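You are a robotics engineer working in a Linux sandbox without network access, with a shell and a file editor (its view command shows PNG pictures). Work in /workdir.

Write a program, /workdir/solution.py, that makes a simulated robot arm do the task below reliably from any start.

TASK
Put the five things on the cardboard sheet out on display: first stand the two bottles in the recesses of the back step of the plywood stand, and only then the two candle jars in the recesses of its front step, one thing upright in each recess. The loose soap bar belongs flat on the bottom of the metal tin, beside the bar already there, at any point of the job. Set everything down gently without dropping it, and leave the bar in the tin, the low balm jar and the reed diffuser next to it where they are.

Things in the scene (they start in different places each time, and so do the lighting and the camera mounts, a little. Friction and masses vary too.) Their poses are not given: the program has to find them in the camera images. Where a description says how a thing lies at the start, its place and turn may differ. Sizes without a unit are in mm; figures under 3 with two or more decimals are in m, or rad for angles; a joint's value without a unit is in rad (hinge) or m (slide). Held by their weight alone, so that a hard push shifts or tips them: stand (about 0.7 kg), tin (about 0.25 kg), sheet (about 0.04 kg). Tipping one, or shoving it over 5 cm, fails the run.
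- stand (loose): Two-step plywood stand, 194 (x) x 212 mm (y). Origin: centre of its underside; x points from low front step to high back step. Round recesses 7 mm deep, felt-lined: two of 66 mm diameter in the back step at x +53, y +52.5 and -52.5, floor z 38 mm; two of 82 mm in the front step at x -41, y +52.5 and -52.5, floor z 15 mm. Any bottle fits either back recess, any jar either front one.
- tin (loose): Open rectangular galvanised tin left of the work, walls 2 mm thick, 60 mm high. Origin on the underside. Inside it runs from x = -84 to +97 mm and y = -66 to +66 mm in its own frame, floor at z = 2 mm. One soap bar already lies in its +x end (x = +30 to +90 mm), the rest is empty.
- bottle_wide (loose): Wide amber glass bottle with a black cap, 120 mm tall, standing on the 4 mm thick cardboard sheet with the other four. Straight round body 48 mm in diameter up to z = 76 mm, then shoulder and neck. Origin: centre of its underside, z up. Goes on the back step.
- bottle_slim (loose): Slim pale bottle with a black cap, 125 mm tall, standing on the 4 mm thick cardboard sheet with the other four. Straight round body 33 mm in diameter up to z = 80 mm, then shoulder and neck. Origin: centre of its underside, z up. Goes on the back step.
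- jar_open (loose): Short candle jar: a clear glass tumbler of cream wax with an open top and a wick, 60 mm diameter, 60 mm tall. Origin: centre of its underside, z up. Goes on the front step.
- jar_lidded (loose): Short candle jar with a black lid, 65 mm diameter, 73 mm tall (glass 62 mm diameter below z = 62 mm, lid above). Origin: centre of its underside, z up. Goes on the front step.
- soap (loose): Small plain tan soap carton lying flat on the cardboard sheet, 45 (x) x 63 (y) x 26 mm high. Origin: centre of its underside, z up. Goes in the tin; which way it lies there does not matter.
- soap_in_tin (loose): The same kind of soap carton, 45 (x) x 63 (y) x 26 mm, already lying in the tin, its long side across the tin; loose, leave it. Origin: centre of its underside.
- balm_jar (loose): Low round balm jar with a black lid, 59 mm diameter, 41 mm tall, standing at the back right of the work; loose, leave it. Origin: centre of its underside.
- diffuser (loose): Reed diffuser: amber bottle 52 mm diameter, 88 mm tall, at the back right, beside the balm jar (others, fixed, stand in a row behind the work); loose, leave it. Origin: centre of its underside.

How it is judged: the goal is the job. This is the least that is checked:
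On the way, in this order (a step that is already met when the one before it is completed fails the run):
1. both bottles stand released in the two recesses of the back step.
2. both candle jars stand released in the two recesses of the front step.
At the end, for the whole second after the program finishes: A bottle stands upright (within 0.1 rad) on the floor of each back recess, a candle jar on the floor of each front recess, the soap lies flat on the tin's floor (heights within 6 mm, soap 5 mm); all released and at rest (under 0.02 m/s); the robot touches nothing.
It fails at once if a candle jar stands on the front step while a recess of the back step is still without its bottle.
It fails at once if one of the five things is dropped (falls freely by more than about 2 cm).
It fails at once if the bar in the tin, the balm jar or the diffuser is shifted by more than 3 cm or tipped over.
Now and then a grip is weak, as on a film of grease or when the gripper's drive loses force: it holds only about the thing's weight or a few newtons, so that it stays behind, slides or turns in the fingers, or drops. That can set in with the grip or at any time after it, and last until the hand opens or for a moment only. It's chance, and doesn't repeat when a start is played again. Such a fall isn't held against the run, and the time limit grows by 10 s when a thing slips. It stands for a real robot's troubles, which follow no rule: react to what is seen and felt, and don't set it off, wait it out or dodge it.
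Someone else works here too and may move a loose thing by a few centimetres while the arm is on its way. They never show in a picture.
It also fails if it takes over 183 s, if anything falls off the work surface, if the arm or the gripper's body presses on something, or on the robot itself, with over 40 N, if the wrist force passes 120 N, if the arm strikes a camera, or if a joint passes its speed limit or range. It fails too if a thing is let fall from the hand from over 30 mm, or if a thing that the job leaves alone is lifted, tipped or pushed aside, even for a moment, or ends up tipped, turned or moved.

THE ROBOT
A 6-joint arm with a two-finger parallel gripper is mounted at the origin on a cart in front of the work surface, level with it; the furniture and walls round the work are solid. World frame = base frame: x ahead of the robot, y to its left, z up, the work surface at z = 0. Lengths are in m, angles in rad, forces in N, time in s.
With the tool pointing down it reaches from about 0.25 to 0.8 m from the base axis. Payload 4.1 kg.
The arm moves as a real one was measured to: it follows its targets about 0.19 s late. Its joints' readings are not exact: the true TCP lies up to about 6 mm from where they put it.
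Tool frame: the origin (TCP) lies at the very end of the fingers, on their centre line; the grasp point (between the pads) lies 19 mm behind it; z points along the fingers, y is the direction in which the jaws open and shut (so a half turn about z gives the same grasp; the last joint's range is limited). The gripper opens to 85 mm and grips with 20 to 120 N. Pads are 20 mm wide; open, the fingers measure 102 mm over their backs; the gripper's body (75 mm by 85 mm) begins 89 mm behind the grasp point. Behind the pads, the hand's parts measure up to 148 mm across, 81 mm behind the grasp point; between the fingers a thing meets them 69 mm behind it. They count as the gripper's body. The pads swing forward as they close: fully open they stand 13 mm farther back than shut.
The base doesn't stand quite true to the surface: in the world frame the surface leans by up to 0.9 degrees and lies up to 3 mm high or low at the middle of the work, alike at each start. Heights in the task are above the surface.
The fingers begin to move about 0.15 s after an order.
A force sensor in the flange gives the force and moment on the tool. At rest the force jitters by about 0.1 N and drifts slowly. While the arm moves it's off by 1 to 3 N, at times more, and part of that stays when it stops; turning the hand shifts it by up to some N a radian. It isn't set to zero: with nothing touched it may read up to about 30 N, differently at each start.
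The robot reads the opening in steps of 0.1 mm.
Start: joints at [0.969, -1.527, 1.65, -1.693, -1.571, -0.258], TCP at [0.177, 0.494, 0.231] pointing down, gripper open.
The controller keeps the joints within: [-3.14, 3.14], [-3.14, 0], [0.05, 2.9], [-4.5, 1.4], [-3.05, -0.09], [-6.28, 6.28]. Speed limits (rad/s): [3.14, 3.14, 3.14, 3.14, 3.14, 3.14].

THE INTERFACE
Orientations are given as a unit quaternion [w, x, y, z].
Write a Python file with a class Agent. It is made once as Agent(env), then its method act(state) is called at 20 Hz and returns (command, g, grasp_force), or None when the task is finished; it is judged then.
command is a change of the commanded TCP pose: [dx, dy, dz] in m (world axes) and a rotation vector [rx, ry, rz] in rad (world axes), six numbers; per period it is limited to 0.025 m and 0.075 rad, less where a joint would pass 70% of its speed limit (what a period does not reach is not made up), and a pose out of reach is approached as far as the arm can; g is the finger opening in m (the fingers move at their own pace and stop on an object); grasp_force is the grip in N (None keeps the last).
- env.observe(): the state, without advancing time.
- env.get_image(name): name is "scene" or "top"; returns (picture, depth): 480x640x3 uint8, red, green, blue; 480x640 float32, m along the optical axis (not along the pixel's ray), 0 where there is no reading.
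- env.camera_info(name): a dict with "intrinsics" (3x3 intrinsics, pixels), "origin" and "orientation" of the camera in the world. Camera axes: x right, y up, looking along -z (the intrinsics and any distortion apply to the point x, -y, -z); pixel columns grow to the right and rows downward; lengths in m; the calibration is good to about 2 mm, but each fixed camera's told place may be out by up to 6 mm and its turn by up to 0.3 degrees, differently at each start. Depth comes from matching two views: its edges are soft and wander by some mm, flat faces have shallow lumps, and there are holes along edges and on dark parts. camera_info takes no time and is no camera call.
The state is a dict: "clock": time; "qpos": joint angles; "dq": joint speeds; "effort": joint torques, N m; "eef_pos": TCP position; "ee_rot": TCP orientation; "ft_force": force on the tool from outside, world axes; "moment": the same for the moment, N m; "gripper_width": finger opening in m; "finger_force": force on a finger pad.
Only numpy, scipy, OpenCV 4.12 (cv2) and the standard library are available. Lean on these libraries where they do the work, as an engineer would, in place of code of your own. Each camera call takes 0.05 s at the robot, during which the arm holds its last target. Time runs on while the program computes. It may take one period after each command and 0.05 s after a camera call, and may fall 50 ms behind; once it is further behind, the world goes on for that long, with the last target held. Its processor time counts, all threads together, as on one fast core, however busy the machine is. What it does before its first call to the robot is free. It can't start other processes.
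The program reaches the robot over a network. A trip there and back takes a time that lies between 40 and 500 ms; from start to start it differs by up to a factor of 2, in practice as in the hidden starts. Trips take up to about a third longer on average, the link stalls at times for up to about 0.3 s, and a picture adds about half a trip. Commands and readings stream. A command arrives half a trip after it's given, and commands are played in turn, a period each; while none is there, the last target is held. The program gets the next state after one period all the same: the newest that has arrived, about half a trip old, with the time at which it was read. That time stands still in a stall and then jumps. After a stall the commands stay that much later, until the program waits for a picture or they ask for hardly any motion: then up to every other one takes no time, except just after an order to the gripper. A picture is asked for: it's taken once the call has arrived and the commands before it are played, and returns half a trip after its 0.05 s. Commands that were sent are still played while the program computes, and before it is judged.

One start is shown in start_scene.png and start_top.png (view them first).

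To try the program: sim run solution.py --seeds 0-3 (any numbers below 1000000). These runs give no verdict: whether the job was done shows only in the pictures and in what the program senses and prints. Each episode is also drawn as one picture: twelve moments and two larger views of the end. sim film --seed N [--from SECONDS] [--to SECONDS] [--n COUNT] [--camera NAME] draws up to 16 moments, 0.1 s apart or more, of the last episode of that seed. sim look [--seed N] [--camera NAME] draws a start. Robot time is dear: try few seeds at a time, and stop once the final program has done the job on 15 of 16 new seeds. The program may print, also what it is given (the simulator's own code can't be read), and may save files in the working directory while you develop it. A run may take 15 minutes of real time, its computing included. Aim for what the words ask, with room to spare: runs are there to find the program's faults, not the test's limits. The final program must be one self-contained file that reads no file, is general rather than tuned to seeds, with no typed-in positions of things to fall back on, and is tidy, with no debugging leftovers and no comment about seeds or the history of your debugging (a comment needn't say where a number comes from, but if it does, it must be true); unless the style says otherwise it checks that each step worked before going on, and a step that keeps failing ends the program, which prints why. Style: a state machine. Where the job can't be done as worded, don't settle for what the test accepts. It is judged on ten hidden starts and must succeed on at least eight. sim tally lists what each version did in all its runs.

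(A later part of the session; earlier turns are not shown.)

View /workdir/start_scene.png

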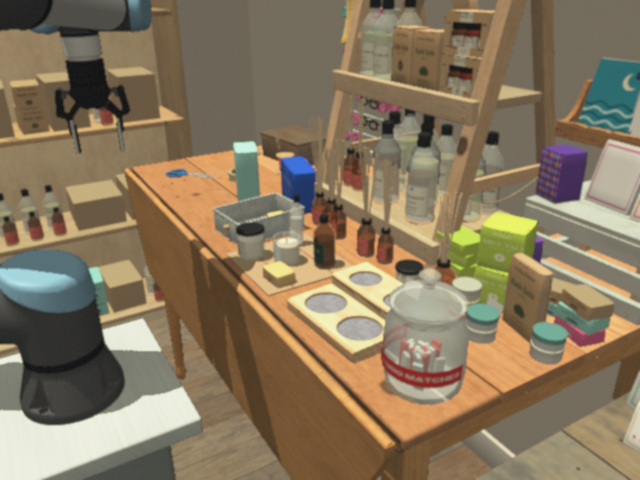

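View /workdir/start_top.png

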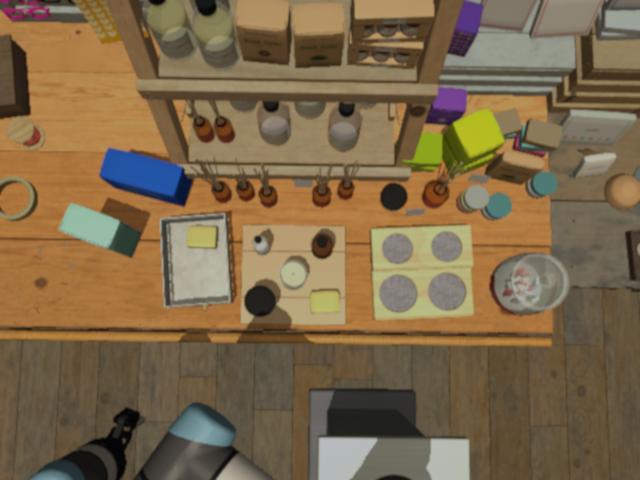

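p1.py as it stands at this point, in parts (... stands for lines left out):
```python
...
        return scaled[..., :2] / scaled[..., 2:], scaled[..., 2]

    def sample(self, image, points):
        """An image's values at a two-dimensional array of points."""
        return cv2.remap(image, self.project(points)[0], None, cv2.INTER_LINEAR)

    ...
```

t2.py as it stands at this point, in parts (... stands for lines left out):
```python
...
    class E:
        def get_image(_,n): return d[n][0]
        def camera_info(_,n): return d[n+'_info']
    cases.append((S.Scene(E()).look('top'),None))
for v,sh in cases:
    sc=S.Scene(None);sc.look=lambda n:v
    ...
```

```bash
cd /workdir; cat > solution.py <<'E'
"""Put two bottles and two candle jars on the plywood stand, and a soap bar in the tin.

The program is a state machine (class Agent). Things are located by comparing models of
their shapes with the depth pictures, and then to the millimetre by their colour edges.
Poses are 4x4 matrices in the work frame: the top camera's idea of the world, levelled so
that the work surface is z = 0. Lengths are in m, angles in rad, forces in N.
"""
import itertools
from collections import Counter, deque
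from dataclasses import dataclass
from enum import Enum, auto
from functools import cache, cached_property
from typing import Callable

import cv2
import numpy as np
from scipy import ndimage
from scipy.spatial.transform import Rotation

PERIOD = 0.05
X_AXIS, Y_AXIS, UP = np.eye(3)

# The strip of table on which the job is laid out, and the part in which a stray is sought.
WORK_AREA = ((0.37, -0.19), (0.615, 0.55))
TABLE_AREA = ((0.36, -0.35), (0.72, 0.70))
SHEET = 0.004


# ---------------------------------------------------------------------------- geometry

def turn(rotvec):
    return Rotation.from_rotvec(rotvec).as_matrix()


def from_quaternion(wxyz):
    return Rotation.from_quat(wxyz, scalar_first=True).as_matrix()


def pose_of(rotation, position):
    pose = np.eye(4)
    pose[:3, :3], pose[:3, 3] = rotation, position
    return pose


def apply(pose, points):
    return np.asarray(points) @ pose[:3, :3].T + pose[:3, 3]


def relative(pose, points):
    return (np.asarray(points) - pose[:3, 3]) @ pose[:3, :3]


def heading(vector):
    return np.arctan2(vector[1], vector[0])


def tilt_of(pose):
    return np.arccos(np.clip(pose[2, 2], -1, 1))


def unit(vector):
    return vector / np.linalg.norm(vector)


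def inside(points, area):
    return np.all((points[..., :2] >= area[0]) & (points[..., :2] <= area[1]), axis=-1)


def shifts(reach, step, heights=(0.0,)):
    """A square grid of offsets about zero."""
    line = np.arange(-round(reach / step), round(reach / step) + 1) * step
    return np.array(list(itertools.product(line, line, heights)))


def work_grid(step, border):
    """Points on the surface all over the work area, short of its border."""
    points = np.r_[np.mean(WORK_AREA, axis=0), 0] + shifts(np.ptp(WORK_AREA) / 2, step)
    return points[inside(points, np.add(WORK_AREA, [[border], [-border]]))]


def spaced(start, end, step):
    return np.linspace(start, end, int(np.ceil(abs(end - start) / step)) + 1)


def yaws(count, span=2 * np.pi):
    """Evenly spread rotations about the vertical."""
    return turn(np.outer(np.arange(count) * span / count, UP))


def box(low, high, step=0.002):
    """Rows of (point, outward normal) on the faces of a box."""
    lines = [spaced(a, b, step) for a, b in zip(low, high)]
    faces = []
    for axis, (side, corner) in itertools.product(range(3), ((-1, low), (1, high))):
        ticks = lines[:axis] + [[corner[axis]]] + lines[axis + 1:]
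        points = np.stack(np.meshgrid(*ticks), -1).reshape(-1, 3)
        faces.append(np.hstack([points, np.tile(side * np.eye(3)[axis], (len(points), 1))]))
    return np.vstack(faces)


def lathe(profile, step=0.002):
    """Rows of (point, outward normal) on a round body; profile is (r, z) from the bottom up."""
    rings = []
    for (r0, z0), (r1, z1) in zip(profile, profile[1:]):
        length = np.hypot(r1 - r0, z1 - z0)
        for share in spaced(0, 1, step / length):
            r, z = r0 + share * (r1 - r0), z0 + share * (z1 - z0)
            angle = spaced(0, 2 * np.pi, step / max(r, step))[:-1]
            out = np.column_stack([np.cos(angle), np.sin(angle), 0 * angle])
            normals = (out * (z1 - z0) - UP * (r1 - r0)) / length
            rings.append(np.hstack([r * out + z * UP, normals]))
    return np.vstack(rings)


def circle_edge(radius, near_z, far_z, centre=(0.0, 0.0)):
    """Rows of (x, y, normal x, normal y, near z, far z) along an edge seen from above.

    Where the normal faces the camera the edge shows at height near_z, elsewhere at far_z.
    """
    angle = spaced(0, 2 * np.pi, min(0.005 / radius, 0.4))[:-1]
    out = np.column_stack([np.cos(angle), np.sin(angle)])
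    return np.hstack([centre + radius * out, out, np.tile([near_z, far_z], (len(out), 1))])


def rectangle_edge(low, high, near_z, far_z):
    """The same as circle_edge for a rectangle."""
    rim = box((*low, 0), (*high, 0), 0.005)
    rim = rim[rim[:, 5] == 0]
    return np.hstack([rim[:, [0, 1, 3, 4]], np.tile([near_z, far_z], (len(rim), 1))])


# ------------------------------------------------------------------------------ models

class Body:
    """A rigid thing in the scene: its shape, and its pose when last seen."""

    def __init__(self, name, surface, edges, tolerance=0.008):
        self.name = name
        self.points = surface[:, :3]
        self.probes = np.random.default_rng(0).permutation(surface)[:1500]
        self.edges = edges
        self.tolerance = tolerance      # how far its faces may be off in the depth picture
        self.pose = None

    @property
    def position(self):
        return self.pose[:3, 3]

    def covers(self, points, margin):
        """Which points lie within the margin of the body's bounding box."""
        local = relative(self.pose, points)
        return np.all((local > self.points.min(0) - margin)
                      & (local < self.points.max(0) + margin), axis=-1)


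class Thing(Body):
    """A thing to be moved. Its origin is its middle, half its height above its underside."""

    def __init__(self, name, kind, surface, edges, width, tips, tolerance=0.008):
        self.height = surface[:, 2].max()
        super().__init__(name, surface - self.height / 2 * np.array([0, 0, 1, 0, 0, 0]),
                         edges - self.height / 2 * np.array([0, 0, 0, 0, 1, 1]), tolerance)
        self.kind = kind
        self.width = width
        self.tips = tips        # height of the fingertips above its underside when gripped
        self.strayed = False    # it slipped, so it may stand askew or have fallen over
        self.left_at = None     # where it was set down, in the frame of the stand or tin
        self.done = False

    @property
    def upright(self):
        return tilt_of(self.pose) < 0.01


@dataclass(frozen=True)
class Recess:
    kind: str
    centre: tuple
    radius: float
    floor: float


RECESS_DEPTH = 0.007
RECESSES = [Recess(kind, (x, y), radius, floor)
            for kind, x, radius, floor in (("bottle", 0.053, 0.033, 0.038),
                                           ("jar", -0.041, 0.041, 0.015))
            for y in (0.0525, -0.0525)]
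TIN_INSIDE = (np.array([-0.084, -0.066]), np.array([0.097, 0.066]))
TIN_BAR_END = ((0.028, -0.066), (0.097, 0.066))
TIN_FREE_FLOOR = (-0.025, 0.0, 0.002)
SOAP_HALF = np.array([0.0225, 0.0315])


def make_stand():
    riser = 0.009
    steps = (((-0.097, -0.106), (riser, 0.106), 0.022), ((riser, -0.106), (0.097, 0.106), 0.045))
    front, back = (box((*low, 0), (*high, top)) for low, high, top in steps)
    surface = np.vstack([front[front[:, 3] < 1], back])
    for recess in RECESSES:
        sunk = np.linalg.norm(surface[:, :2] - recess.centre, axis=1) < recess.radius
        surface[sunk & (surface[:, 5] > 0), 2] = recess.floor
    border = np.vstack([rectangle_edge(low, high, top, top) for low, high, top in steps])
    rims = [circle_edge(r.radius, r.floor + RECESS_DEPTH, r.floor, r.centre) for r in RECESSES]
    return Body("stand", surface, np.vstack([*rims, border[border[:, 0] != riser][::2]]))


def make_tin():
    low, high = TIN_INSIDE[0] - 0.002, TIN_INSIDE[1] + 0.002
    walls = [box((*a, 0), (*b, 0.060)) for a, b in (
        (low, (high[0], low[1] + 0.002)), (low, (low[0] + 0.002, high[1])),
        ((low[0], high[1] - 0.002), high), ((high[0] - 0.002, low[1]), high))]
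    # The thin rim is smeared low in the depth picture, hence the wide tolerance.
    return Body("tin", np.vstack(walls), rectangle_edge(low, high, 0.0, 0.060), tolerance=0.030)


def make_things():
    """The five things, in the order in which they are best told apart."""

    def round_thing(name, kind, profile_mm, edges_mm, **details):
        edges = np.vstack([circle_edge(*np.array(edge) / 1000) for edge in edges_mm])
        return Thing(name, kind, lathe(np.array(profile_mm) / 1000), edges, **details)

    # Dark parts look about a millimetre slimmer than they are; their edges allow for that.
    return [
        round_thing("wide bottle", "bottle",
                    [(0, 0), (24, 0), (24, 76), (19, 90), (10, 100), (10, 120), (0, 120)],
                    [(22.7, 0, 76), (9.5, 101, 120)], width=0.048, tips=0.052),
        round_thing("slim bottle", "bottle",
                    [(0, 0), (16.5, 0), (16.5, 80), (13, 92), (7, 101), (7, 125), (0, 125)],
                    [(6, 108, 125)], width=0.033, tips=0.056),
        round_thing("lidded jar", "jar",
                    [(0, 0), (31, 0), (31, 62), (32.5, 62), (32.5, 73), (0, 73)],
                    [(31.3, 62, 73)], width=0.065, tips=0.043),
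        round_thing("open jar", "jar",
                    [(0, 0), (30, 0), (30, 60), (28, 60), (28, 44), (0, 44)],
                    [(27, 44, 44), (2.2, 50, 50)], width=0.060, tips=0.031, tolerance=0.015),
        Thing("soap", "soap", box((*-SOAP_HALF, 0), (*SOAP_HALF, 0.026)),
              rectangle_edge(-SOAP_HALF, SOAP_HALF, 0.013, 0.026), width=0.045, tips=0.007),
    ]


# ------------------------------------------------------------------------------ vision

class View:
    """One picture with its depth, placed in the work frame by the camera's correction."""

    def __init__(self, env, name, correction):
        picture, depth = env.get_image(name)
        info = env.camera_info(name)
        self.lab = cv2.cvtColor(np.float32(picture) / 255, cv2.COLOR_RGB2Lab)
        self.lab[..., 1:] *= 2      # hue counts double, because shadows leave it alone
        self.depth = cv2.medianBlur(depth, 3)
        # Depth edges wander, so each pixel stands for the span of depths round it.
        window = np.ones((3, 3), np.uint8)
        self.span = np.dstack([cv2.erode(np.where(self.depth > 0, self.depth, 9), window),
                               cv2.dilate(self.depth, window)])
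        self.span[self.span[..., 1] == 0] = np.nan
        self.depth[self.depth == 0] = np.nan
        told = pose_of(from_quaternion(info["orientation"]) * [1, -1, -1], info["origin"])
        pose = correction @ told
        self.origin = pose[:3, 3]
        self.projection = pose[:3, :3] @ np.transpose(info["intrinsics"])

    @cached_property
    def cloud(self):
        rows, columns = np.indices(self.depth.shape)
        rays = np.dstack([columns, rows, np.ones_like(rows)]) @ np.linalg.inv(self.projection)
        return self.origin + rays * self.depth[..., None]

    @cached_property
    def unhidden(self):
        """1 away from the arm and other tall things, else 0."""
        return 1 - cv2.dilate(np.float32(self.cloud[..., 2] > 0.10), np.ones((9, 9), np.uint8))

    def project(self, points):
        """Pixels and depths of points."""
        scaled = ((points - self.origin) @ self.projection).astype(np.float32)
        return scaled[..., :2] / scaled[..., 2:], scaled[..., 2]

    def sample(self, image, points):
        """An image's values at a two-dimensional array of points."""
        return cv2.remap(image, self.project(points)[0], None, cv2.INTER_LINEAR)

    def gap(self, points):
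        """How far behind each point the seen surface lies at least (NaN without a reading)."""
        pixels, depth = self.project(points)
        span = cv2.remap(self.span, pixels, None, cv2.INTER_LINEAR)
        return np.clip(depth, span[..., 0], span[..., 1]) - depth

    def levelling(self):
        """The pose that takes the work surface, as this view shows it, to z = 0."""
        points = self.cloud[::2, ::2]
        points = points[inside(points, TABLE_AREA) & (np.abs(points[..., 2]) < 0.025)]
        middle = np.r_[np.mean(WORK_AREA, axis=0), 0]
        terms = np.column_stack([(points - middle)[:, :2], np.ones(len(points))])
        bare = np.ones(len(points), bool)
        for limit in (0.010, 0.006, 0.004, 0.003, 0.002, 0.002, 0.002, 0.002):
            plane = np.linalg.lstsq(terms[bare], points[bare, 2], rcond=None)[0]
            above = points[:, 2] - terms @ plane
            bare = (above < limit) & (above > -2 * limit)
        rotation = turn([-plane[1], plane[0], 0])
        return pose_of(rotation, middle - rotation @ (middle + plane[2] * UP))


def outline(points, sight, margin, count=48):
    """A ring of points a margin outside a shape's silhouette along a line of sight."""
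    across = unit(np.cross(sight, X_AXIS))
    basis = np.array([across, np.cross(sight, across)])
    hull = cv2.convexHull(np.float32(1000 * points @ basis.T))[:, 0] / 1000
    hull = np.vstack([hull, hull[:1]])
    run = np.r_[0, np.cumsum(np.linalg.norm(np.diff(hull, axis=0), axis=1))]
    ring = np.column_stack([np.interp(np.arange(count) * run[-1] / count, run, c) for c in hull.T])
    out = (np.roll(ring, -1, 0) - np.roll(ring, 1, 0))[:, ::-1] * [1, -1]
    ring += margin * out / np.linalg.norm(out, axis=1, keepdims=True)
    return ring @ basis + np.quantile(points @ sight, 0.65) * sight


def agreement(view, body, rotation, positions):
    """How well the depth picture fits the body at each position: 1 at best, 0 if hidden.

    Faces turned to the camera must be seen where they are, and the camera must see past
    the space just beside the outline.
    """
    points, normals = body.probes[:, :3] @ rotation.T, body.probes[:, 3:] @ rotation.T
    sight = unit(view.origin - positions.mean(0))
    faces = points[normals @ sight > 0.45][:120]
    gap = view.gap(positions[:, None] + np.vstack([faces, outline(points, sight, 0.009)]))
    miss = gap[:, :len(faces)] / body.tolerance
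    seen = np.maximum(1 - miss ** 2, np.where(miss > 0, -1, 0))
    clear = np.clip(gap[:, len(faces):] / 0.008, 0, 1)
    return np.nan_to_num(seen, nan=0.7).mean(1) * np.nan_to_num(clear, nan=0.7).mean(1)


def best_fit(views, body, rotations, positions):
    """The best (score, pose) among all pairs of a rotation and a position."""
    scores = np.array([np.mean([agreement(view, body, rotation, positions) for view in views], 0)
                       for rotation in rotations])
    i, j = np.unravel_index(scores.argmax(), scores.shape)
    return scores[i, j], pose_of(rotations[i], positions[j])


def polish(views, body, pose, axes=(), free_height=False):
    """Improve a fit by shifting it, and turning it about the given axes, in shrinking steps."""
    lever = np.linalg.norm(body.points, axis=1).max()
    rounds = 3 if free_height else 2
    for step in (0.004,) * rounds + (0.002,) * rounds + (0.001,):
        offsets = shifts(step, step, (-step, 0, step) if free_height else (0,))
        turns = [np.zeros(3)] + [sign * step / lever * axis for axis in axes for sign in (-1, 1)]
        score, pose = best_fit(views, body, turn(turns) @ pose[:3, :3], pose[:3, 3] + offsets)
    return score, pose


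def edge_contrast(view, edges, pose, offsets, past_arm):
    """The mean colour step across the edges, from 0 to 1, for each offset of the pose."""
    normals = np.column_stack([edges[:, 2:4], 0 * edges[:, 0]]) @ pose[:3, :3].T
    near = normals[:, :2] @ (view.origin - pose[:3, 3])[:2] > 0
    local = np.column_stack([edges[:, :2], np.where(near, edges[:, 4], edges[:, 5])])
    points = offsets[:, None] + apply(pose, local)
    step = (view.sample(view.lab, points + 0.0017 * normals)
            - view.sample(view.lab, points - 0.0017 * normals))
    contrast = np.tanh(np.linalg.norm(step, axis=-1) / 20)
    return (contrast * view.sample(view.unhidden, points) if past_arm else contrast).mean(1)


def snap_to_edges(view, edges, pose, reach=0.008, may_turn=False, past_arm=False):
    """Shift (and turn) a pose until its edges lie on the picture's: (contrast, pose)."""
    lever = np.linalg.norm(edges[:, :2], axis=1).max()
    start = pose[:3, 3]
    for span, step in ((reach, 0.00125), (0.001, 0.00033)):
        offsets = shifts(span, step)
        angles = spaced(-span, span, step) / lever if may_turn else [0]
        poses = [pose_of(turn(angle * UP) @ pose[:3, :3], pose[:3, 3]) for angle in angles]
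        contrast = np.array([edge_contrast(view, edges, p, offsets, past_arm) for p in poses])
        # Of equally good edges, the nearer ones are the thing's and the others a shadow's.
        nearness = 1 - 0.15 * np.sum(((pose[:3, 3] + offsets - start) / reach) ** 2, axis=1)
        i, j = np.unravel_index((contrast * nearness).argmax(), contrast.shape)
        pose = pose_of(poses[i][:3, :3], pose[:3, 3] + offsets[j])
    return contrast[i, j], pose


def find_standing(views, thing, spots, ground):
    """The best (score, pose) of a thing the right way up, among seen spots and their ground."""
    top = views[0]
    rise = spots[:, 2] - ground
    near = (rise > 0.6 * thing.height) & (rise < thing.height + 0.015)
    if not near.any():
        return 0.0, None
    square = thing.kind == "soap"
    middles = np.column_stack([spots[near, :2], ground[near] + thing.height / 2])
    _, pose = best_fit([top], thing, yaws(16 if square else 1, np.pi), middles)
    score, pose = polish([top], thing, pose, [UP] if square else [])
    if thing.strayed:
        level_score, _ = polish(views, thing, pose, free_height=True)
        askew_score, askew = polish(views, thing, pose, [X_AXIS, Y_AXIS], free_height=True)
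        thing.dbg = level_score, askew_score, tilt_of(askew)
        if tilt_of(askew) > 0.09 and askew_score > level_score + 0.03:
            return best_fit([top], thing, [askew[:3, :3]], askew[None, :3, 3])
    return score, snap_to_edges(top, thing.edges, pose, may_turn=square)[1]


def find_fallen(views, thing, spots, ground):
    """The best (score, pose) of a thing that leans on something or lies on its side."""
    top = views[0]
    spots = spots[spots[:, 2] - ground > 0.016][::2]
    if not len(spots):
        return 0.0, None
    fits = []
    tilts = (0.4, 0.8, 1.2, np.pi / 2, 1.9)
    for tilt, roll in itertools.product(tilts, yaws(2 if thing.kind == "soap" else 1, np.pi)):
        rotation = turn(tilt * Y_AXIS) @ roll
        points = thing.points @ rotation.T
        above_middle = points[np.linalg.norm(points[:, :2], axis=1) < 0.004, 2].max()
        middles = spots - above_middle * UP
        middles = middles[middles[:, 2] + points[:, 2].min() > -0.008]
        if len(middles):
            fits.append(best_fit([top], thing, yaws(24) @ rotation, middles))
    if not fits:
        return 0.0, None
    _, pose = max(fits, key=lambda fit: fit[0])
    _, pose = polish(views, thing, pose, [UP, unit(np.cross(UP, pose[:3, 2]))], free_height=True)
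    score, _ = best_fit([top], thing, [pose[:3, :3]], pose[None, :3, 3])
    if thing.kind == "jar" and tilt_of(pose) > 1 and is_reversed(top, thing, pose):
        pose = pose @ pose_of(turn(np.pi * Y_AXIS), np.zeros(3))
    return score, pose


def is_reversed(top, jar, pose):
    """Whether a lying jar's top is at the other end: the top is the end that is not pale wax."""
    across = unit(np.cross(UP, pose[:3, 2]))
    ridge = pose[:3, 3] + 0.4 * jar.width * UP + np.outer(spaced(-0.015, 0.015, 0.003), across)
    along = np.array([-1, 0, 1]) * (jar.height / 2 - 0.008)
    foot, middle, head = top.sample(top.lab, ridge + along[:, None, None] * pose[:3, 2]).mean(1)
    return np.linalg.norm(foot - middle) > np.linalg.norm(head - middle)


def has_moved(views, thing):
    """Whether the pictures fit a thing clearly better somewhere near than where it was."""
    rotations = [thing.pose[:3, :3]]
    here, _ = best_fit(views, thing, rotations, thing.position + shifts(0.004, 0.004))
    near, _ = best_fit(views, thing, rotations, thing.position + shifts(0.045, 0.005))
    return near > max(here, 0.03) + 0.12


def seen_sag(side, thing, pose):
    """How far below the underside of an upright pose the side camera still sees the thing."""
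    toward = unit((side.origin - pose[:3, 3]) * [1, 1, 0])
    foot = apply(pose, thing.points[thing.points[:, 2] < 0.001 - thing.height / 2])
    front = foot[(foot @ toward).argmax()] + np.outer([-0.004, 0, 0.004], np.cross(toward, UP))
    sags = np.arange(-0.004, 0.045, 0.001)
    there = (np.abs(side.gap(front - sags[:, None, None] * UP)) < 0.007).sum(1) >= 2
    return max(sags[np.r_[there[:-1], False].argmin()], 0.0)


def locate_hand(top, pose):
    """The true minus the given TCP of an open hand whose axis points at the top camera.

    The cap of the wrist gives the height, the two dark knuckles beside it give the place.
    """
    cap = -0.365
    local = relative(pose, top.cloud)
    on_cap = (np.linalg.norm(local[..., :2], axis=-1) < 0.02) & (abs(local[..., 2] - cap) < 0.03)
    if on_cap.sum() < 200:
        return None
    seen = pose_of(pose[:3, :3], apply(pose, (np.median(local[on_cap, 2]) - cap) * UP))
    edges = rectangle_edge((-0.0125, -0.073), (0.0125, 0.073), -0.095, -0.095)
    contrast, seen = snap_to_edges(top, edges[abs(edges[:, 1]) > 0.055], seen, reach=0.018)
    return seen[:3, 3] - pose[:3, 3] if contrast > 0.4 else None


class Terrain:
    """A height map of obstacles."""

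    CORNER, CELL, SIZE = np.array([0.15, -0.55]), 0.0025, (320, 560)

    def __init__(self, *clouds):
        self.heights = np.full(self.SIZE, SHEET, np.float32)
        for points in clouds:
            np.maximum.at(self.heights, self.cells(points), np.float32(points[:, 2]))
        self.grown = {}

    def cells(self, points):
        index = np.rint((points[..., :2] - self.CORNER) / self.CELL).astype(int)
        return tuple(np.moveaxis(np.clip(index, 0, np.array(self.SIZE) - 1), -1, 0))

    def height(self, points, margin=0.0):
        """The highest obstacle within the margin of each point."""
        size = 2 * round(margin / self.CELL) + 1
        if size not in self.grown:
            disc = cv2.getStructuringElement(cv2.MORPH_ELLIPSE, (size, size))
            self.grown[size] = cv2.dilate(self.heights, disc)
        return self.grown[size][self.cells(points)]

    def headroom(self, points, margin):
        return (points[..., 2] - self.height(points, margin)).min(-1)

    def clearance(self, points):
        """The sideways room, up to 2 cm, within which points stay above the obstacles."""
        room = 0.0
        for margin in (0.0025, 0.005, 0.0075, 0.010, 0.015, 0.020):
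            if self.headroom(points, margin) < 0.002:
                break
            room = margin
        return room


class Scene:
    """Where everything is, kept up to date from the two cameras."""

    def __init__(self, env):
        self.env = env
        self.stand, self.tin = make_stand(), make_tin()
        self.bar_end = box((*TIN_BAR_END[0], 0), (*TIN_BAR_END[1], 0.028))[:, :3]
        self.things = make_things()
        self.corrections = {}
        self.furnishings = None     # what stood round the work at the start
        self.clutter = None         # points of all that was last seen and has no model

    def level_cameras(self):
        for name in ("top", "scene"):
            self.corrections[name] = View(self.env, name, np.eye(4)).levelling()

    def align_side_camera(self):
        """Shift the side camera until it shows the bodies where the top camera found them."""
        side = self.look("scene")
        offsets = shifts(0.016, 0.001)
        scores = sum(agreement(side, body, body.pose[:3, :3], body.position + offsets)
                     for body in self.bodies())
        self.corrections["scene"][:3, 3] -= offsets[scores.argmax()]

    def look(self, name):
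        return View(self.env, name, self.corrections[name])

    def both_views(self):
        return [self.look("top"), self.look("scene")]

    def bodies(self):
        return [self.stand, self.tin, *self.things]

    def holder_of(self, thing):
        return self.tin if thing.kind == "soap" else self.stand

    def clouds(self, without=None):
        return [apply(self.tin.pose, self.bar_end)] + [
            apply(body.pose, body.points) for body in self.bodies() if body is not without]

    def terrain(self, without=None):
        return Terrain(self.clutter, *self.clouds(without))

    def survey(self):
        """Locate everything while the arm hides nothing. Returns what is missing, or None."""
        strays = any(thing.strayed for thing in self.things)
        views = self.both_views() if strays else [self.look("top")]
        for holder in (self.stand, self.tin):
            score, _, pose = self.fit_holder(views[:1], holder)
            holder.score = score
            if score < 0.25:
                return holder
            holder.pose = pose
        missing = self.find_things(views)
        if missing is None:
            self.map_clutter(views[0])
        return missing

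    @staticmethod
    def fit_holder(views, holder):
        """(Score, contrast, pose) of the stand or tin: anywhere at first, later near by."""
        if holder.pose is None:
            places, angles = work_grid(0.010, 0.06), spaced(-0.4, 0.4, 0.08)
        else:
            places = holder.position + shifts(0.056, 0.007)
            angles = heading(holder.pose[:, 0]) + spaced(-0.24, 0.24, 0.08)
        _, pose = best_fit(views, holder, turn(np.outer(angles, UP)), places)
        score, pose = polish(views, holder, pose, [UP])
        return score, *snap_to_edges(views[0], holder.edges, pose, may_turn=True, past_arm=True)

    def follow_holder(self, views, holder):
        """Check the stand or the tin past the arm. If it has moved, follow it and say True."""
        score, contrast, pose = self.fit_holder(views, holder)
        unmoved, _ = snap_to_edges(views[0], holder.edges, holder.pose, 0.00125, past_arm=True)
        motion = pose @ np.linalg.inv(holder.pose)
        points = apply(holder.pose, holder.probes[:, :3])
        shift = np.linalg.norm(apply(motion, points) - points, axis=1).max()
        holder.dbg = score, contrast, unmoved, 1000 * shift
        if score < 0.1 or shift < 0.005 or contrast < 1.15 * unmoved:
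            return False
        holder.pose = pose
        for thing in self.things:
            if thing.done and self.holder_of(thing) is holder:
                thing.pose = motion @ thing.pose
        return True

    def find_things(self, views):
        """Locate the five things, standing or else fallen. Returns a missing one, or None."""
        spots = views[0].cloud[::2, ::2]
        if self.furnishings is None:
            spots = spots[inside(spots, WORK_AREA)]
        else:
            spots = spots[inside(spots, TABLE_AREA)]
            spots = spots[self.furnishings.height(spots, 0.005) < 0.012]
        on_bar = inside(relative(self.tin.pose, spots), TIN_BAR_END) & (spots[:, 2] < 0.04)
        spots = spots[~on_bar]
        support = Terrain(apply(self.stand.pose, self.stand.points))
        sought = sorted(self.things, key=lambda thing: thing.strayed)
        for search in (find_standing, find_fallen):
            for thing in list(sought):
                score, pose = search(views, thing, spots, support.height(spots))
                thing.score = score
                if score > 0.45:
                    thing.pose = pose
                    spots = spots[~thing.covers(spots, 0.004)]
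                    sought.remove(thing)
        return sought[0] if sought else None

    def map_clutter(self, top):
        known = np.zeros(top.depth.shape, np.uint8)
        pixels = np.rint(top.project(np.vstack(self.clouds()))[0]).astype(int)
        known[tuple(np.clip(pixels[:, ::-1], 0, np.subtract(known.shape, 1)).T)] = 1
        points = top.cloud[cv2.dilate(known, np.ones((11, 11), np.uint8)) == 0]
        self.clutter = points[(points[:, 2] > 0.012) & (points[:, 0] > TABLE_AREA[0][0])]
        if self.furnishings is None:
            self.furnishings = Terrain(self.clutter)


# --------------------------------------------------------------------------------- arm

POINTING_DOWN = np.diag([1.0, -1.0, -1.0])
FULL_OPENING = 0.085
GRIP_FORCE = 35.0
WRIST_OFFSET = 0.133    # from the plane of the upper arm and forearm to the last joints


def hand_pose(stance):
    """The tool pose of a stance: (x, y, z, lean about x, lean about y, spin about the tool)."""
    return pose_of(turn([*stance[3:5], 0]) @ turn(stance[5] * UP) @ POINTING_DOWN, stance[:3])


def stance_of(pose):
    lean = Rotation.align_vectors(pose[:3, 2], -UP)[0]
    return np.r_[pose[:3, 3], lean.as_rotvec()[:2], heading(lean.inv().apply(pose[:3, 0]))]


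def raised(stance, rise):
    return stance + np.r_[rise * UP, 0, 0, 0]


def arm_heading(wrist):
    """The direction in which the arm stretches to have its wrist at a point."""
    return heading(wrist) - np.arcsin(WRIST_OFFSET / np.linalg.norm(wrist[:2]))


def setback(opening):
    """How far behind the TCP the fingertips stand at an opening."""
    return 0.013 * (opening / FULL_OPENING) ** 2.7


@cache
def hand_points(opening):
    """Points on the outside of the gripper, in the tool frame."""
    inner, tip = opening / 2, -setback(opening)
    finger = np.vstack([
        box((-0.011, inner, tip - 0.080), (0.011, inner + 0.0085, tip), 0.008),
        box((-0.011, inner, tip - 0.080), (0.011, inner + 0.012, tip - 0.045), 0.012),
        box((-0.018, inner, -0.160), (0.018, max(inner + 0.032, 0.062), tip - 0.080), 0.015)])
    body = lathe([(0, -0.250), (0.043, -0.250), (0.043, -0.108), (0, -0.108)], 0.018)
    return np.vstack([finger[:, :3], finger[:, :3] * [1, -1, 1], body[:, :3]])


def wrist_is_free(pose, terrain):
    """Whether the arm reaches a tool pose with ease and its wrist stays above the obstacles."""
    along = pose[:3, 2]
    centre = pose[:3, 3] - 0.308 * along
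    if np.linalg.norm(centre[:2]) < 0.2:
        return False
    left = turn(arm_heading(centre) * UP) @ Y_AXIS
    middle = centre - 0.100 * unit(np.cross(along, left))
    forearm = middle - WRIST_OFFSET * left
    shoulder = 0.163 * UP
    joints = np.array([centre + 0.05 * along, centre, centre - 0.03 * along, middle,
                       (middle + forearm) / 2, forearm])
    return (0.23 < np.linalg.norm(forearm - shoulder) < 0.78
            and terrain.headroom(joints, 0.06) > 0.065)


class Arm:
    """Moves the hand through stances of the work frame. Motions are generators of commands."""

    TURN_SPEED = 1.1

    def __init__(self, state):
        self.state = state
        self.commanded = self.reported()
        self.levelling = np.eye(4)
        self.offsets = np.zeros((2, 3))     # true minus reported TCP: at y = 0, and per m of y
        self.opening = FULL_OPENING
        self.forces = deque(maxlen=16)

    def sense(self, state):
        self.state = state
        self.forces.append(np.asarray(state["ft_force"]))

    def reported(self):
        return pose_of(from_quaternion(self.state["ee_rot"]), self.state["eef_pos"])

    def to_work(self, pose):
        pose = self.levelling @ pose
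        pose[:3, 3] += self.offsets[0] + self.offsets[1] * pose[1, 3]
        return pose

    def to_robot(self, pose):
        position = pose[:3, 3] - self.offsets[0]
        position -= self.offsets[1] * position[1] / (1 + self.offsets[1, 1])
        return np.linalg.inv(self.levelling) @ pose_of(pose[:3, :3], position)

    @property
    def pose(self):
        """The measured tool pose."""
        return self.to_work(self.reported())

    @property
    def stance(self):
        """The commanded stance."""
        return stance_of(self.to_work(self.commanded))

    @property
    def width(self):
        return self.state["gripper_width"]

    def lag(self):
        """How far the hand is from its target."""
        difference = self.reported() - self.commanded
        return np.linalg.norm(difference[:3, 3]) + 0.05 * np.linalg.norm(difference[:3, :3])

    def push(self):
        """The force that has come on in the last moments, free of the sensor's offset."""
        earlier = list(self.forces)[:max(len(self.forces) - 5, 1)]
        return self.forces[-1] - np.median(earlier, axis=0)

    def toward(self, pose):
        """The command that takes the target toward a tool pose."""
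        rotation, position = self.commanded[:3, :3], self.commanded[:3, 3]
        goal = self.to_robot(pose)
        shift = goal[:3, 3] - position
        rotvec = Rotation.from_matrix(goal[:3, :3] @ rotation.T).as_rotvec()
        excess = max(1, np.linalg.norm(shift) / 0.024, np.linalg.norm(rotvec) / 0.07)
        self.commanded = pose_of(turn(rotvec / excess) @ rotation, position + shift / excess)
        return np.r_[shift, rotvec] / excess

    @staticmethod
    def wait(seconds):
        for _ in range(round(seconds / PERIOD)):
            yield np.zeros(6)

    def follow(self, stances, speed, alarm=lambda: False, settle=True):
        """Move smoothly through stances. Returns False if the alarm stopped the motion."""
        path = np.vstack([self.stance, stances])
        steps = np.diff(path, axis=0)
        durations = np.maximum(np.linalg.norm(steps[:, :3], axis=1) / speed,
                               np.linalg.norm(steps[:, 3:], axis=1) / self.TURN_SPEED)
        times = np.r_[0, np.cumsum(durations + 1e-6)]
        ticks = np.arange(-4, times[-1] / PERIOD + 5) * PERIOD
        samples = np.column_stack([np.interp(ticks, times, column) for column in path.T])
        for _ in range(2):
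            samples = ndimage.uniform_filter1d(samples, 5, axis=0, mode="nearest")
        for stance in samples[1:]:
            yield self.toward(hand_pose(stance))
            if alarm():
                return False
        for waited in range(80 if settle else 0):
            if waited == 40:    # the controller cut a command short: make up the rest
                self.commanded = self.reported()
            yield self.toward(hand_pose(path[-1]))
            if alarm():
                return False
            if self.lag() < 0.001:
                break
        return True

    def recoil(self):
        """Take the target back to where the hand was last read, and let it come to rest."""
        pose = self.pose
        for _ in range(12):
            yield self.toward(pose)

    def lower(self, expected, limit, alarm):
        """Go down, ever slower toward the expected height, until something is felt.

        The target leads the measured hand by little, which bounds the force at any delay.
        Returns the height of the contact, or None at the limit or the alarm.
        """
        target = self.to_work(self.commanded)
        self.forces = deque(list(self.forces)[-3:], self.forces.maxlen)
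        for _ in range(round(20 / PERIOD)):
            height = self.pose[2, 3]
            if self.push()[2] > 4:
                yield from self.recoil()
                return height
            if height < limit + 0.0005 or alarm():
                break
            lead = np.clip(0.0017 + 0.4 * (height - expected - 0.003), 0.0017, 0.016)
            target[2, 3] = min(target[2, 3], max(target[2, 3] - lead / 8, height - lead, limit))
            yield self.toward(target)
        return None

    def move_fingers(self, opening, squeeze=False):
        """Move the fingers gently to an opening, or on to a grip, and wait until they rest."""
        for self.opening in spaced(self.width, opening, 0.06 * PERIOD):
            yield np.zeros(6)
        if squeeze:
            self.opening = 0.0
        start, readings = self.state["clock"], {}
        while self.state["clock"] < start + 2.5:
            yield np.zeros(6)
            now = self.state["clock"]
            readings[now] = self.width
            recent = [width for clock, width in readings.items() if clock > now - 0.18]
            arrived = (abs(self.width - self.opening) < 0.002 or now > start + 1.2
                       or squeeze and self.state["finger_force"] > 0.7 * GRIP_FORCE)
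            if arrived and len(recent) > 2 and np.ptp(recent) < 0.0003:
                return


# ---------------------------------------------------------------------------- planning

@dataclass
class Grasp:
    stance: np.ndarray
    in_hand: np.ndarray     # the thing's pose in the tool frame
    width: float
    clearance: float

    @property
    def opening(self):
        return min(self.width + 0.030, FULL_OPENING)

    @property
    def release_opening(self):
        return min(self.width + 0.018, FULL_OPENING)


@dataclass
class Move:
    thing: Thing
    grasp: Grasp
    goals: Callable         # gives the poses in which the thing may be left


MAX_LEAN = 0.97


def grips_from_above(thing, pose):
    """(Tool pose, width) of the grips along the thing's own axis."""
    square = thing.kind == "soap"
    for index, spin in enumerate(yaws(4 if square else 32)):
        width = 2 * SOAP_HALF[(index + 1) % 2] if square else thing.width
        tcp = (thing.tips - setback(width) - thing.height / 2) * UP
        yield pose @ pose_of(spin @ POINTING_DOWN, tcp), width


def grips_from_aside(thing, pose, slants):
    """(Tool pose, width) of grips with level jaws and the tool slanted off the thing's axis."""
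    axis = pose[:3, 2]
    level = unit(np.cross(UP, axis))
    width = 2 * np.abs(level @ pose[:3, :2]) @ SOAP_HALF if thing.kind == "soap" else thing.width
    centre = pose[:3, 3] - (0.014 * axis if thing.kind == "bottle" else 0)
    for slant, jaws, reach in itertools.product(slants, (level, -level), (0.018, 0.012, 0.006, 0)):
        along = -turn(-slant * level) @ axis
        tcp = centre + (reach + setback(width)) * along
        yield pose_of(np.column_stack([np.cross(jaws, along), jaws, along]), tcp), width


def grips_to_stand(thing, pose):
    """The grips by which a thing can be stood up without the hand leaning too far."""
    if tilt_of(pose) < 0.6:
        return grips_from_above(thing, pose)
    return grips_from_aside(thing, pose, (0.79, 0.62, 0.95))


def grips_to_turn(thing, pose):
    """The upright grips on a lying thing."""
    return grips_from_aside(thing, pose, [tilt_of(pose)])


def plan_grasps(grips, pose, terrain):
    """The grips that can be made, roomiest first."""
    grasps = []
    for hand, width in grips:
        grasp = Grasp(stance_of(hand), np.linalg.inv(hand) @ pose, round(width, 3), 0.0)
        if np.linalg.norm(grasp.stance[3:5]) < MAX_LEAN and width < FULL_OPENING - 0.012:
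            grasp.clearance = min(terrain.clearance(apply(hand, hand_points(opening)))
                                  for opening in (grasp.opening, grasp.width))
            if grasp.clearance > 0 and wrist_is_free(hand, terrain):
                grasps.append(grasp)
    return sorted(grasps, reverse=True, key=lambda grasp: (
        grasp.clearance + (grasp.opening - grasp.width) / 2
        - 0.001 * abs(grasp.stance[5]) + 0.1 * -grasp.stance[2]))


def plan_release(goals, grasp, start, terrain):
    """The (stance, goal) with the most room and the least travel, or None."""
    best, best_merit = None, -np.inf
    for goal in goals:
        hand = goal @ np.linalg.inv(grasp.in_hand)
        clearance = terrain.clearance(apply(hand, hand_points(grasp.release_opening)))
        stance = stance_of(hand)
        merit = (min(clearance, 0.015) - 0.002 * np.linalg.norm((stance - start)[3:])
                 - 0.005 * np.linalg.norm((stance - start)[:2]))
        if (clearance > 0.004 and merit > best_merit and np.linalg.norm(stance[3:5]) < MAX_LEAN
                and wrist_is_free(hand, terrain)):
            best, best_merit = (stance, goal), merit
    return best


def final_goals(scene, thing, terrain):
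    """The thing in the tin, or in the farther free recess, so that the next need not pass it."""
    holder = scene.holder_of(thing)
    if thing.kind == "soap":
        feet = [TIN_FREE_FLOOR]
    else:
        feet = [(*recess.centre, recess.floor) for recess in RECESSES if recess.kind == thing.kind]
    feet = [foot for foot in apply(holder.pose, feet)
            if terrain.height(foot, 0.040) < foot[2] + RECESS_DEPTH + 0.002]
    feet.sort(key=lambda foot: np.linalg.norm(foot - thing.position))
    if thing.strayed:
        feet.reverse()
    return [pose_of(holder.pose[:3, :3] @ spin, foot + thing.height / 2 * UP)
            for foot in feet[-1:] for spin in yaws(4 if thing.kind == "soap" else 24)]


def free_places(thing, rotation, terrain, count):
    """The nearest poses, so turned, in which the thing rests on the sheet or the bare table."""
    points = thing.probes[:300, :3] @ rotation.T
    places = work_grid(0.015, 0.055) + (SHEET - points[:, 2].min()) * UP
    places = places[terrain.height(places[:, None] + points, 0.010).max(1) < SHEET + 0.001]
    nearest = np.linalg.norm(places - thing.position, axis=1).argsort()[:count]
    return [pose_of(rotation, place) for place in places[nearest]]


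def standing_goals(scene, thing, terrain):
    """The thing stood up in a free place, to be gripped afresh."""
    return [goal for spin in yaws(12) for goal in free_places(thing, spin, terrain, 40)[::4]]


def lying_goals(scene, thing, terrain):
    """The thing laid down where, and so turned that, the hand has room to stand it up."""
    level = unit(np.cross(UP, thing.pose[:3, 2]))
    flat = turn((np.pi / 2 - tilt_of(thing.pose)) * level) @ thing.pose[:3, :3]
    goals = [goal for spin in yaws(12) for goal in free_places(thing, spin @ flat, terrain, 40)[::8]]
    return [goal for goal in goals if any(
        grasp.clearance >= 0.010
        for grasp in plan_grasps(grips_from_aside(thing, goal, [0.79]), goal, terrain))]


def plan_move(scene, thing):
    """The Move that takes a thing to its place or, if it has fallen, a step toward it."""
    terrain = scene.terrain(without=thing)
    ways = [(grips_to_stand, final_goals)]
    if not thing.upright:
        ways.append((grips_to_stand, standing_goals))
    if tilt_of(thing.pose) > 0.6:
        ways.append((grips_to_turn, lying_goals))
    for grips, goals in ways:
        grasps = plan_grasps(grips(thing, thing.pose), thing.pose, terrain)[:6]
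        poses = goals(scene, thing, terrain) if grasps else []
        for grasp in grasps:
            if plan_release(poses, grasp, grasp.stance, terrain):
                return Move(thing, grasp, goals)
    return None


def plan_carry(start, end, load, width, terrain):
    """Stances that take a load (points in the tool frame) low over the obstacles to above end.

    The load keeps 3 cm above them, about as far as it can slide in the fingers unfelt.
    """
    travel = end - start
    count = int(max(np.linalg.norm(travel[:2]) / 0.010, np.linalg.norm(travel[3:]) / 0.1)) + 2
    share = np.linspace(0, 1, count)[:, None]
    straight = start + share * travel
    turns = np.array([hand_pose(stance)[:3, :3].T for stance in straight])
    load, hand = load @ turns, hand_points(width) @ turns
    sideways = turn(heading(travel) * UP) @ Y_AXIS
    front, back = min(start[0], end[0], 0.44), max(start[0], end[0], 0.56)
    best, best_cost = None, np.inf
    for bow in (0, -0.03, 0.03, -0.06, 0.06, -0.09, 0.09):
        path = straight.copy()
        path[:, :3] += bow * np.sin(np.pi * share) * sideways
        path[:, 0] = path[:, 0].clip(front, back)
        at = path[:, None, :3]
        path[:, 2] += np.maximum(0.030 - terrain.headroom(at + load, 0.0125),
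                                 0.012 - terrain.headroom(at + hand, 0.0100))
        run = np.r_[0, np.cumsum(np.linalg.norm(np.diff(path[:, :2], axis=0), axis=1) + 0.001)]
        path[:, 2] = (path[:, 2] - 1.2 * np.abs(run - run[:, None])).max(1)
        cost = np.trapezoid(0.03 + path[:, 2] + load[..., 2].min(1), run)
        if cost < best_cost:
            best, best_cost = path, cost
    return best


# ----------------------------------------------------------------------- state machine

class State(Enum):
    FIRST_LOOK = auto()
    CALIBRATE = auto()
    SURVEY = auto()
    CHOOSE = auto()
    APPROACH = auto()
    GRIP = auto()
    LIFT = auto()
    CARRY = auto()
    SET_DOWN = auto()
    SLIPPED = auto()
    RELEASE = auto()
    WITHDRAW = auto()
    FINISHED = auto()


class GiveUp(Exception):
    """A step keeps failing."""


class Agent:
    """Each state is the method of its name, which yields commands and returns the next state."""

    TRAVEL_HEIGHT = 0.20    # the empty hand clears the bottles on the stand
    TRAVEL_SPEED = 0.35
    CARRY_SPEED = 0.17

    def __init__(self, env):
        self.env = env
        self.scene = Scene(env)
        self.arm = None
        self.troubles = Counter()
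        self.move = None            # the Move under way
        self.held_width = None      # the finger opening as the grip was made
        self.sag = 0.0              # how far the held thing may have slid down in the fingers
        self.release_stance = None
        self.goal = None
        self.enter(State.FIRST_LOOK)

    def act(self, state):
        self.arm = self.arm or Arm(state)
        self.arm.sense(state)
        while self.state is not State.FINISHED:
            try:
                return next(self.routine), self.arm.opening, GRIP_FORCE
            except StopIteration as ended:
                self.enter(ended.value)
            except GiveUp as reason:
                self.note(f"giving up: {reason}")
                self.enter(State.FINISHED)
        return None

    def enter(self, state):
        self.state = state
        if state is not State.FINISHED:
            self.routine = getattr(self, state.name.lower())()

    def note(self, text):
        print(f"{self.arm.state['clock']:6.1f} s  {text}")

    def retry(self, trouble, state, limit=4):
        """Note a failed step and go to a state, unless that step has failed too often."""
        self.note(trouble)
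        self.troubles[trouble] += 1
        if self.troubles[trouble] >= limit:
            raise GiveUp(f"{trouble}, {limit} times")
        return state

    def touched(self):
        return np.linalg.norm(self.arm.push()) > 6

    def bumped(self):
        return np.linalg.norm(self.arm.push()) > 12

    def grip_changed(self):
        return not -0.002 < self.arm.width - self.held_width < 0.004

    def grip_is_weak(self):
        return self.arm.state["finger_force"] < 0.7 * GRIP_FORCE

    def measure_sag(self, side):
        """How far the held thing is seen to have slid down, if it should be hanging upright."""
        pose = self.arm.pose @ self.move.grasp.in_hand
        sag = seen_sag(side, self.move.thing, pose) if tilt_of(pose) < 0.1 else 0.0
        self.dbg_sag = sag
        return sag if sag > 0.008 else 0.0

    def travel(self, stance):
        """Move the empty hand up, across and down to a stance."""
        start = self.arm.stance
        height = max(self.TRAVEL_HEIGHT, stance[2])
        path = [raised(start, max(height - start[2], 0)), raised(stance, height - stance[2])]
        yield from self.arm.follow([*path, stance], self.TRAVEL_SPEED)

    def debug_check(self):
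        pass

    # The states.

    def first_look(self):
        """Map the scene from the start pose, which hides none of it."""
        yield from self.arm.wait(PERIOD)
        self.scene.level_cameras()
        missing = self.scene.survey()
        if missing:
            return self.retry(f"cannot find the {missing.name}", State.FIRST_LOOK)
        self.scene.align_side_camera()
        self.arm.levelling = self.scene.corrections["top"]
        return State.CALIBRATE

    def calibrate(self):
        """Show the hand to the top camera at both ends of the work to learn where it truly is."""
        arm = self.arm
        camera = apply(arm.levelling, self.env.camera_info("top")["origin"])
        trouble = "cannot locate the hand in the top view"
        x = 0.48 - 0.02 * self.troubles[trouble]
        places, offsets = (0.32, -0.02), []
        for y in places:
            position = np.array([x, y, 0.17])
            lean = Rotation.align_vectors(position - camera, -UP)[0].as_rotvec()[:2]
            yield from arm.follow(np.r_[position, lean, arm_heading(position)], self.TRAVEL_SPEED)
            top = self.scene.look("top")
            arm.sense(self.env.observe())
            offsets.append(locate_hand(top, arm.pose))
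        if any(offset is None for offset in offsets) or np.ptp(offsets, axis=0).max() > 0.006:
            return self.retry(trouble, State.CALIBRATE)
        arm.offsets = np.polynomial.polynomial.polyfit(places, offsets, 1)
        return State.SURVEY

    def survey(self):
        """Step out of the cameras' way, locate everything and check what has been set down."""
        y = np.clip(self.arm.stance[1], 0.10, 0.30)
        yield from self.travel(np.array([0.29, y, self.TRAVEL_HEIGHT, 0, 0, 0]))
        missing = self.scene.survey()
        if missing:
            return self.retry(f"cannot find the {missing.name}", State.SURVEY)
        for thing in self.scene.things:
            at = relative(self.scene.holder_of(thing).pose, thing.position)
            if thing.left_at is not None:
                off = np.linalg.norm((at - thing.left_at)[:2])
                allowed = 0.020 if thing.kind == "soap" else 0.012 if thing.done else 0.007
                was_done, thing.done = thing.done, thing.upright and off < allowed
                if not thing.done:
                    thing.left_at, thing.strayed = None, True
                    self.retry(f"the {thing.name} is not in its place", State.CHOOSE)
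                elif not was_done:
                    thing.strayed = False
                    self.note(f"the {thing.name} is in place, {1000 * off:.1f} mm off centre")
        return State.CHOOSE

    def choose(self):
        """Plan the next move: bottles before jars, and the soap as soon as it has room."""
        yield from self.arm.wait(PERIOD)
        waiting = [thing for thing in self.scene.things if not thing.done]
        if not waiting:
            self.note("all five things are in place")
            return State.FINISHED
        if any(thing.kind == "bottle" for thing in waiting):
            waiting = [thing for thing in waiting if thing.kind != "jar"]
        moves = list(filter(None, (plan_move(self.scene, thing) for thing in waiting)))
        if not moves:
            return self.retry(f"no room to move the {waiting[0].name}", State.SURVEY)
        self.move = max(moves, key=lambda move: (
            min(move.grasp.clearance, 0.010), move.thing.strayed, move.thing.kind == "soap",
            -np.linalg.norm(move.thing.position - self.scene.stand.position)))
        return State.APPROACH

    def approach(self):
        """Come down to just above the thing, checking on the way that nothing has been moved."""
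        arm, scene, thing, grasp = self.arm, self.scene, self.move.thing, self.move.grasp
        hand = apply(hand_pose(grasp.stance), hand_points(grasp.opening))
        low = apply(thing.pose, thing.points)[:, 2].max() + 0.012 - hand[:, 2].min()
        high = max(0.012 - scene.terrain().headroom(hand, 0.04), low)
        arm.opening = grasp.opening
        yield from self.travel(raised(grasp.stance, high))
        for rise in [high, low] if high > low + 0.03 else [high]:
            if rise < high and not (yield from arm.follow(raised(grasp.stance, rise), 0.10,
                                                          self.bumped)):
                yield from arm.recoil()
                return self.retry(f"met something above the {thing.name}", State.WITHDRAW)
            views = scene.both_views()
            moved = [body for body in (scene.stand, scene.tin) if scene.follow_holder(views, body)]
            moved += [body for body in scene.things if not body.done and has_moved(views, body)]
            self.debug_check()
            if moved:
                return self.retry(f"the {moved[0].name} has been moved", State.WITHDRAW)
        return State.GRIP

    def grip(self):
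        """Reach round the thing, slowly past a flat top, and close the fingers on it."""
        arm, thing, grasp = self.arm, self.move.thing, self.move.grasp
        legs = [(0.0, 0.06)]
        if thing.kind != "bottle" or not thing.upright:
            hand = apply(hand_pose(grasp.stance), hand_points(grasp.opening))
            level = apply(thing.pose, thing.points)[:, 2].max() - hand[:, 2].min()
            legs = [(level + 0.008, 0.06), (level - 0.005, 0.025), *legs]
        for rise, speed in legs:
            stance = raised(grasp.stance, rise)
            if rise and not grasp.stance[2] < stance[2] < arm.stance[2] - 0.006:
                continue
            if not (yield from arm.follow(stance, speed, self.touched, settle=not rise)):
                yield from arm.recoil()
                return self.retry(f"met something beside the {thing.name}", State.WITHDRAW)
        yield from arm.move_fingers(grasp.width - 0.006, squeeze=True)
        self.held_width, self.sag = arm.width, 0.0
        if not -0.008 < arm.width - grasp.width < 0.002:    # the pads give by about 3 mm
            thing.strayed = True
            return self.retry(f"no square grip on the {thing.name}", State.RELEASE)
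        return State.LIFT

    def lift(self):
        """Raise the thing a little, and put it back unless the grip holds it well."""
        arm, thing, grasp = self.arm, self.move.thing, self.move.grasp

        def failing():
            return self.grip_changed() or self.grip_is_weak()

        if not failing() and (yield from arm.follow(raised(grasp.stance, 0.030), 0.08, failing)):
            side = self.scene.look("scene")
            arm.sense(self.env.observe())
            if not self.measure_sag(side) and not failing():
                self.debug_check()
                return State.CARRY
        yield from arm.recoil()
        yield from arm.lower(grasp.stance[2], grasp.stance[2] - 0.002, lambda: arm.width < 0.004)
        thing.strayed = True
        return self.retry(f"the grip on the {thing.name} did not hold", State.RELEASE)

    def carry(self):
        """Take the thing to above its place, and check that the place is still there."""
        arm, scene, thing, grasp = self.arm, self.scene, self.move.thing, self.move.grasp
        terrain = scene.terrain(without=thing)
        plan = plan_release(self.move.goals(scene, thing, terrain), grasp, arm.stance, terrain)
        if plan is None:
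            return self.retry(f"no room to set the {thing.name} down", State.SLIPPED)
        self.release_stance, self.goal = plan
        load = apply(grasp.in_hand, thing.probes[:500, :3]) + self.sag * UP
        path = plan_carry(arm.stance, self.release_stance, load, grasp.width, terrain)
        if not (yield from arm.follow(path, self.CARRY_SPEED,
                                      lambda: self.grip_changed() or self.bumped())):
            return self.retry(f"the {thing.name} slipped or caught on the way", State.SLIPPED)
        views = scene.both_views()
        arm.sense(self.env.observe())
        self.sag = max(self.sag, self.measure_sag(views[1]))
        holder = scene.holder_of(thing)
        moved = scene.follow_holder(views, holder)
        self.debug_check()
        if moved:
            return self.retry(f"the {holder.name} has been moved", State.CARRY)
        return State.SET_DOWN

    def set_down(self):
        """Lower the thing until it is felt to stand."""
        arm, scene, thing = self.arm, self.scene, self.move.thing
        holder, floor = scene.holder_of(thing), self.release_stance[2]
        leeway = 0.005 if thing.upright else 0.012

        def lost():
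            return arm.width < 0.004

        # A touch that comes early is believed only when it is felt twice at one height.
        expected, previous = floor + self.sag, np.inf
        while True:
            contact = yield from arm.lower(expected, floor - leeway, lost)
            if contact is None or contact < floor + 0.003 or previous - contact < 0.0015:
                break
            previous = contact
        self.note(f"contact {contact and (contact - floor) * 1000} sag {self.sag}")
        if contact is None or contact > floor + 0.003 or self.grip_changed() or self.sag:
            thing.strayed = True
            if not lost() and scene.follow_holder(scene.both_views(), holder):
                return self.retry(f"the {holder.name} has been moved", State.CARRY)
        if self.move.goals is final_goals:
            thing.left_at = relative(holder.pose, self.goal[:3, 3])
        return State.RELEASE

    def slipped(self):
        """Stop. Set down what is still in the fingers: here if the ground is level, else later."""
        arm, thing, grasp = self.arm, self.move.thing, self.move.grasp
        thing.strayed = True
        yield from arm.recoil() if self.bumped() else arm.wait(0.6)
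        if arm.width < 0.004:
            return State.RELEASE
        held = apply(arm.pose @ grasp.in_hand, thing.probes[:, :3])
        ground = self.scene.terrain(without=thing).height(held)
        self.held_width, self.sag = arm.width, thing.height - thing.tips
        if np.ptp(ground) > 0.003:
            return State.CARRY
        floor = arm.pose[2, 3] - (held[:, 2].min() - ground.max())
        yield from arm.lower(floor + 0.020, floor - 0.006, lambda: arm.width < 0.004)
        return State.RELEASE

    def release(self):
        """Open the fingers enough to free the thing."""
        opening = min(max(self.move.grasp.release_opening, self.arm.width + 0.012), FULL_OPENING)
        yield from self.arm.move_fingers(opening)
        return State.WITHDRAW

    def withdraw(self):
        """Draw the hand straight up until it is clear of the thing."""
        yield from self.arm.follow(raised(self.arm.stance, 0.05), 0.15, settle=False)
        return State.SURVEY
E
python3 - <<'E'
s=open('hooks.py').read()
s=s.replace("thing=a.thing and a.thing.name","thing=a.move and a.move.thing.name").replace("None if a.in_hand is None else a.arm.pose@a.in_hand","None if a.move is None else a.arm.pose@a.move.grasp.in_hand").replace("s.thing and s.thing.name))","s.move and s.move.thing.name))")
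a=s.index("    def enter(s,st):");b=s.index("    def act(s,st):")
s=s[:a]+'''    def enter(s,st):
        if st.name=='CHOOSE' and any(t.strayed for t in s.scene.things):
            print('      ',[(t.name,'%.2f'%t.score,t.position*1e3,'tilt %.2f hd %.2f'%(tilt_of(t.pose),heading(t.pose[:,2])),np.array(getattr(t,'dbg',0))*100) for t in s.scene.things if t.strayed])
        if st.name=='APPROACH' and s.move.thing.strayed: print('       plan',s.move.goals.__name__,s.move.grasp.stance*1e3,s.move.grasp.clearance)
        super().enter(st)
    def debug_check(s):
        sc=s.scene
        for b in (sc.stand,sc.tin):
            d=getattr(b,'dbg',None)
            if d and d[3]>4: print('      ',s.state.name,b.name,'%.2f %.2f %.2f %.1f'%d)
            b.dbg=None
        if getattr(s,'dbg_sag',0)>.005: print('       sag',s.state.name,s.dbg_sag)
        s.dbg_sag=0
'''+s[b:]
s=s.replace("        s.log.append(","        if s.state.name in('LIFT','CARRY','SET_DOWN') and st['finger_force']<28 and getattr(s,'wk',None) is not s.move: s.wk=s.move; print('       WEAK',st['clock'],s.state.name,st['finger_force'],st['gripper_width'])\n        s.log.append(")
open('hooks.py','w').write(s)
s=open('t2.py').read()
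s=s.replace("S.Scene(E()).look('top')","S.View(E(),'top',S.View(E(),'top',np.eye(4)).levelling())")
open('t2.py','w').write(s)
E
python3 t2.py
cat > t3.py <<'E'
from rl import *
import warnings,sys,time
warnings.simplefilter('ignore')
for k in sys.argv[1:]:
    r=Run(k)
    for i in range(r.n-1):
        a,b=r.shot(i),r.shot(i+1)
        if a['name']=='top' and b['name']=='scene' and a['state'] in('APPROACH','CARRY'):
            vs=[r.view(a),r.view(b)];sc=S.Scene(None)
            for x in sc.bodies(): x.pose=a['poses'][x.name]
            out=[]
            if a['state']=='CARRY':
                th=[t for t in sc.things if t.name==a['thing']][0];h=sc.holder_of(th);true=h.pose.copy()
                m=sc.follow_holder(vs,h);out.append('%s %s %.2f %.2f %.2f %.1f |'%(h.name,m,*h.dbg))
                for d in ([.015,0,0],[0,-.02,0],[-.02,.02,0]):
                    h.pose=true.copy();h.pose[:3,3]+=d;m=sc.follow_holder(vs,h);out.append('%d %.2f %.1f |'%(m,h.dbg[1]/h.dbg[2],1e3*np.linalg.norm(h.position-true[:3,3])))
                out.append('sag %.0f'%(1e3*S.seen_sag(vs[1],th,b['held'])))
            else:
                th=[t for t in sc.things if t.name==a['thing']][0];true=th.pose.copy();out.append(str(S.has_moved(vs,th)))
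                for an in range(8):
                    th.pose=true.copy();th.pose[:2,3]+=.02*np.array([np.cos(an*np.pi/4),np.sin(an*np.pi/4)]);out.append(int(S.has_moved(vs,th)))
                th.pose=true
                for t in sc.things:
                    l,_=S.polish(vs,t,t.pose,free_height=True);s_,p=S.polish(vs,t,t.pose,[S.X_AXIS,S.Y_AXIS],free_height=True)
                    if l>.35: out.append('%s %.2f/%.3f'%(t.name[:2],S.tilt_of(p),s_-l))
            print(k,a['state'][:3],a['thing'].ljust(11),*out)
E
python3 t3.py 390858 377085 392298 392765
```

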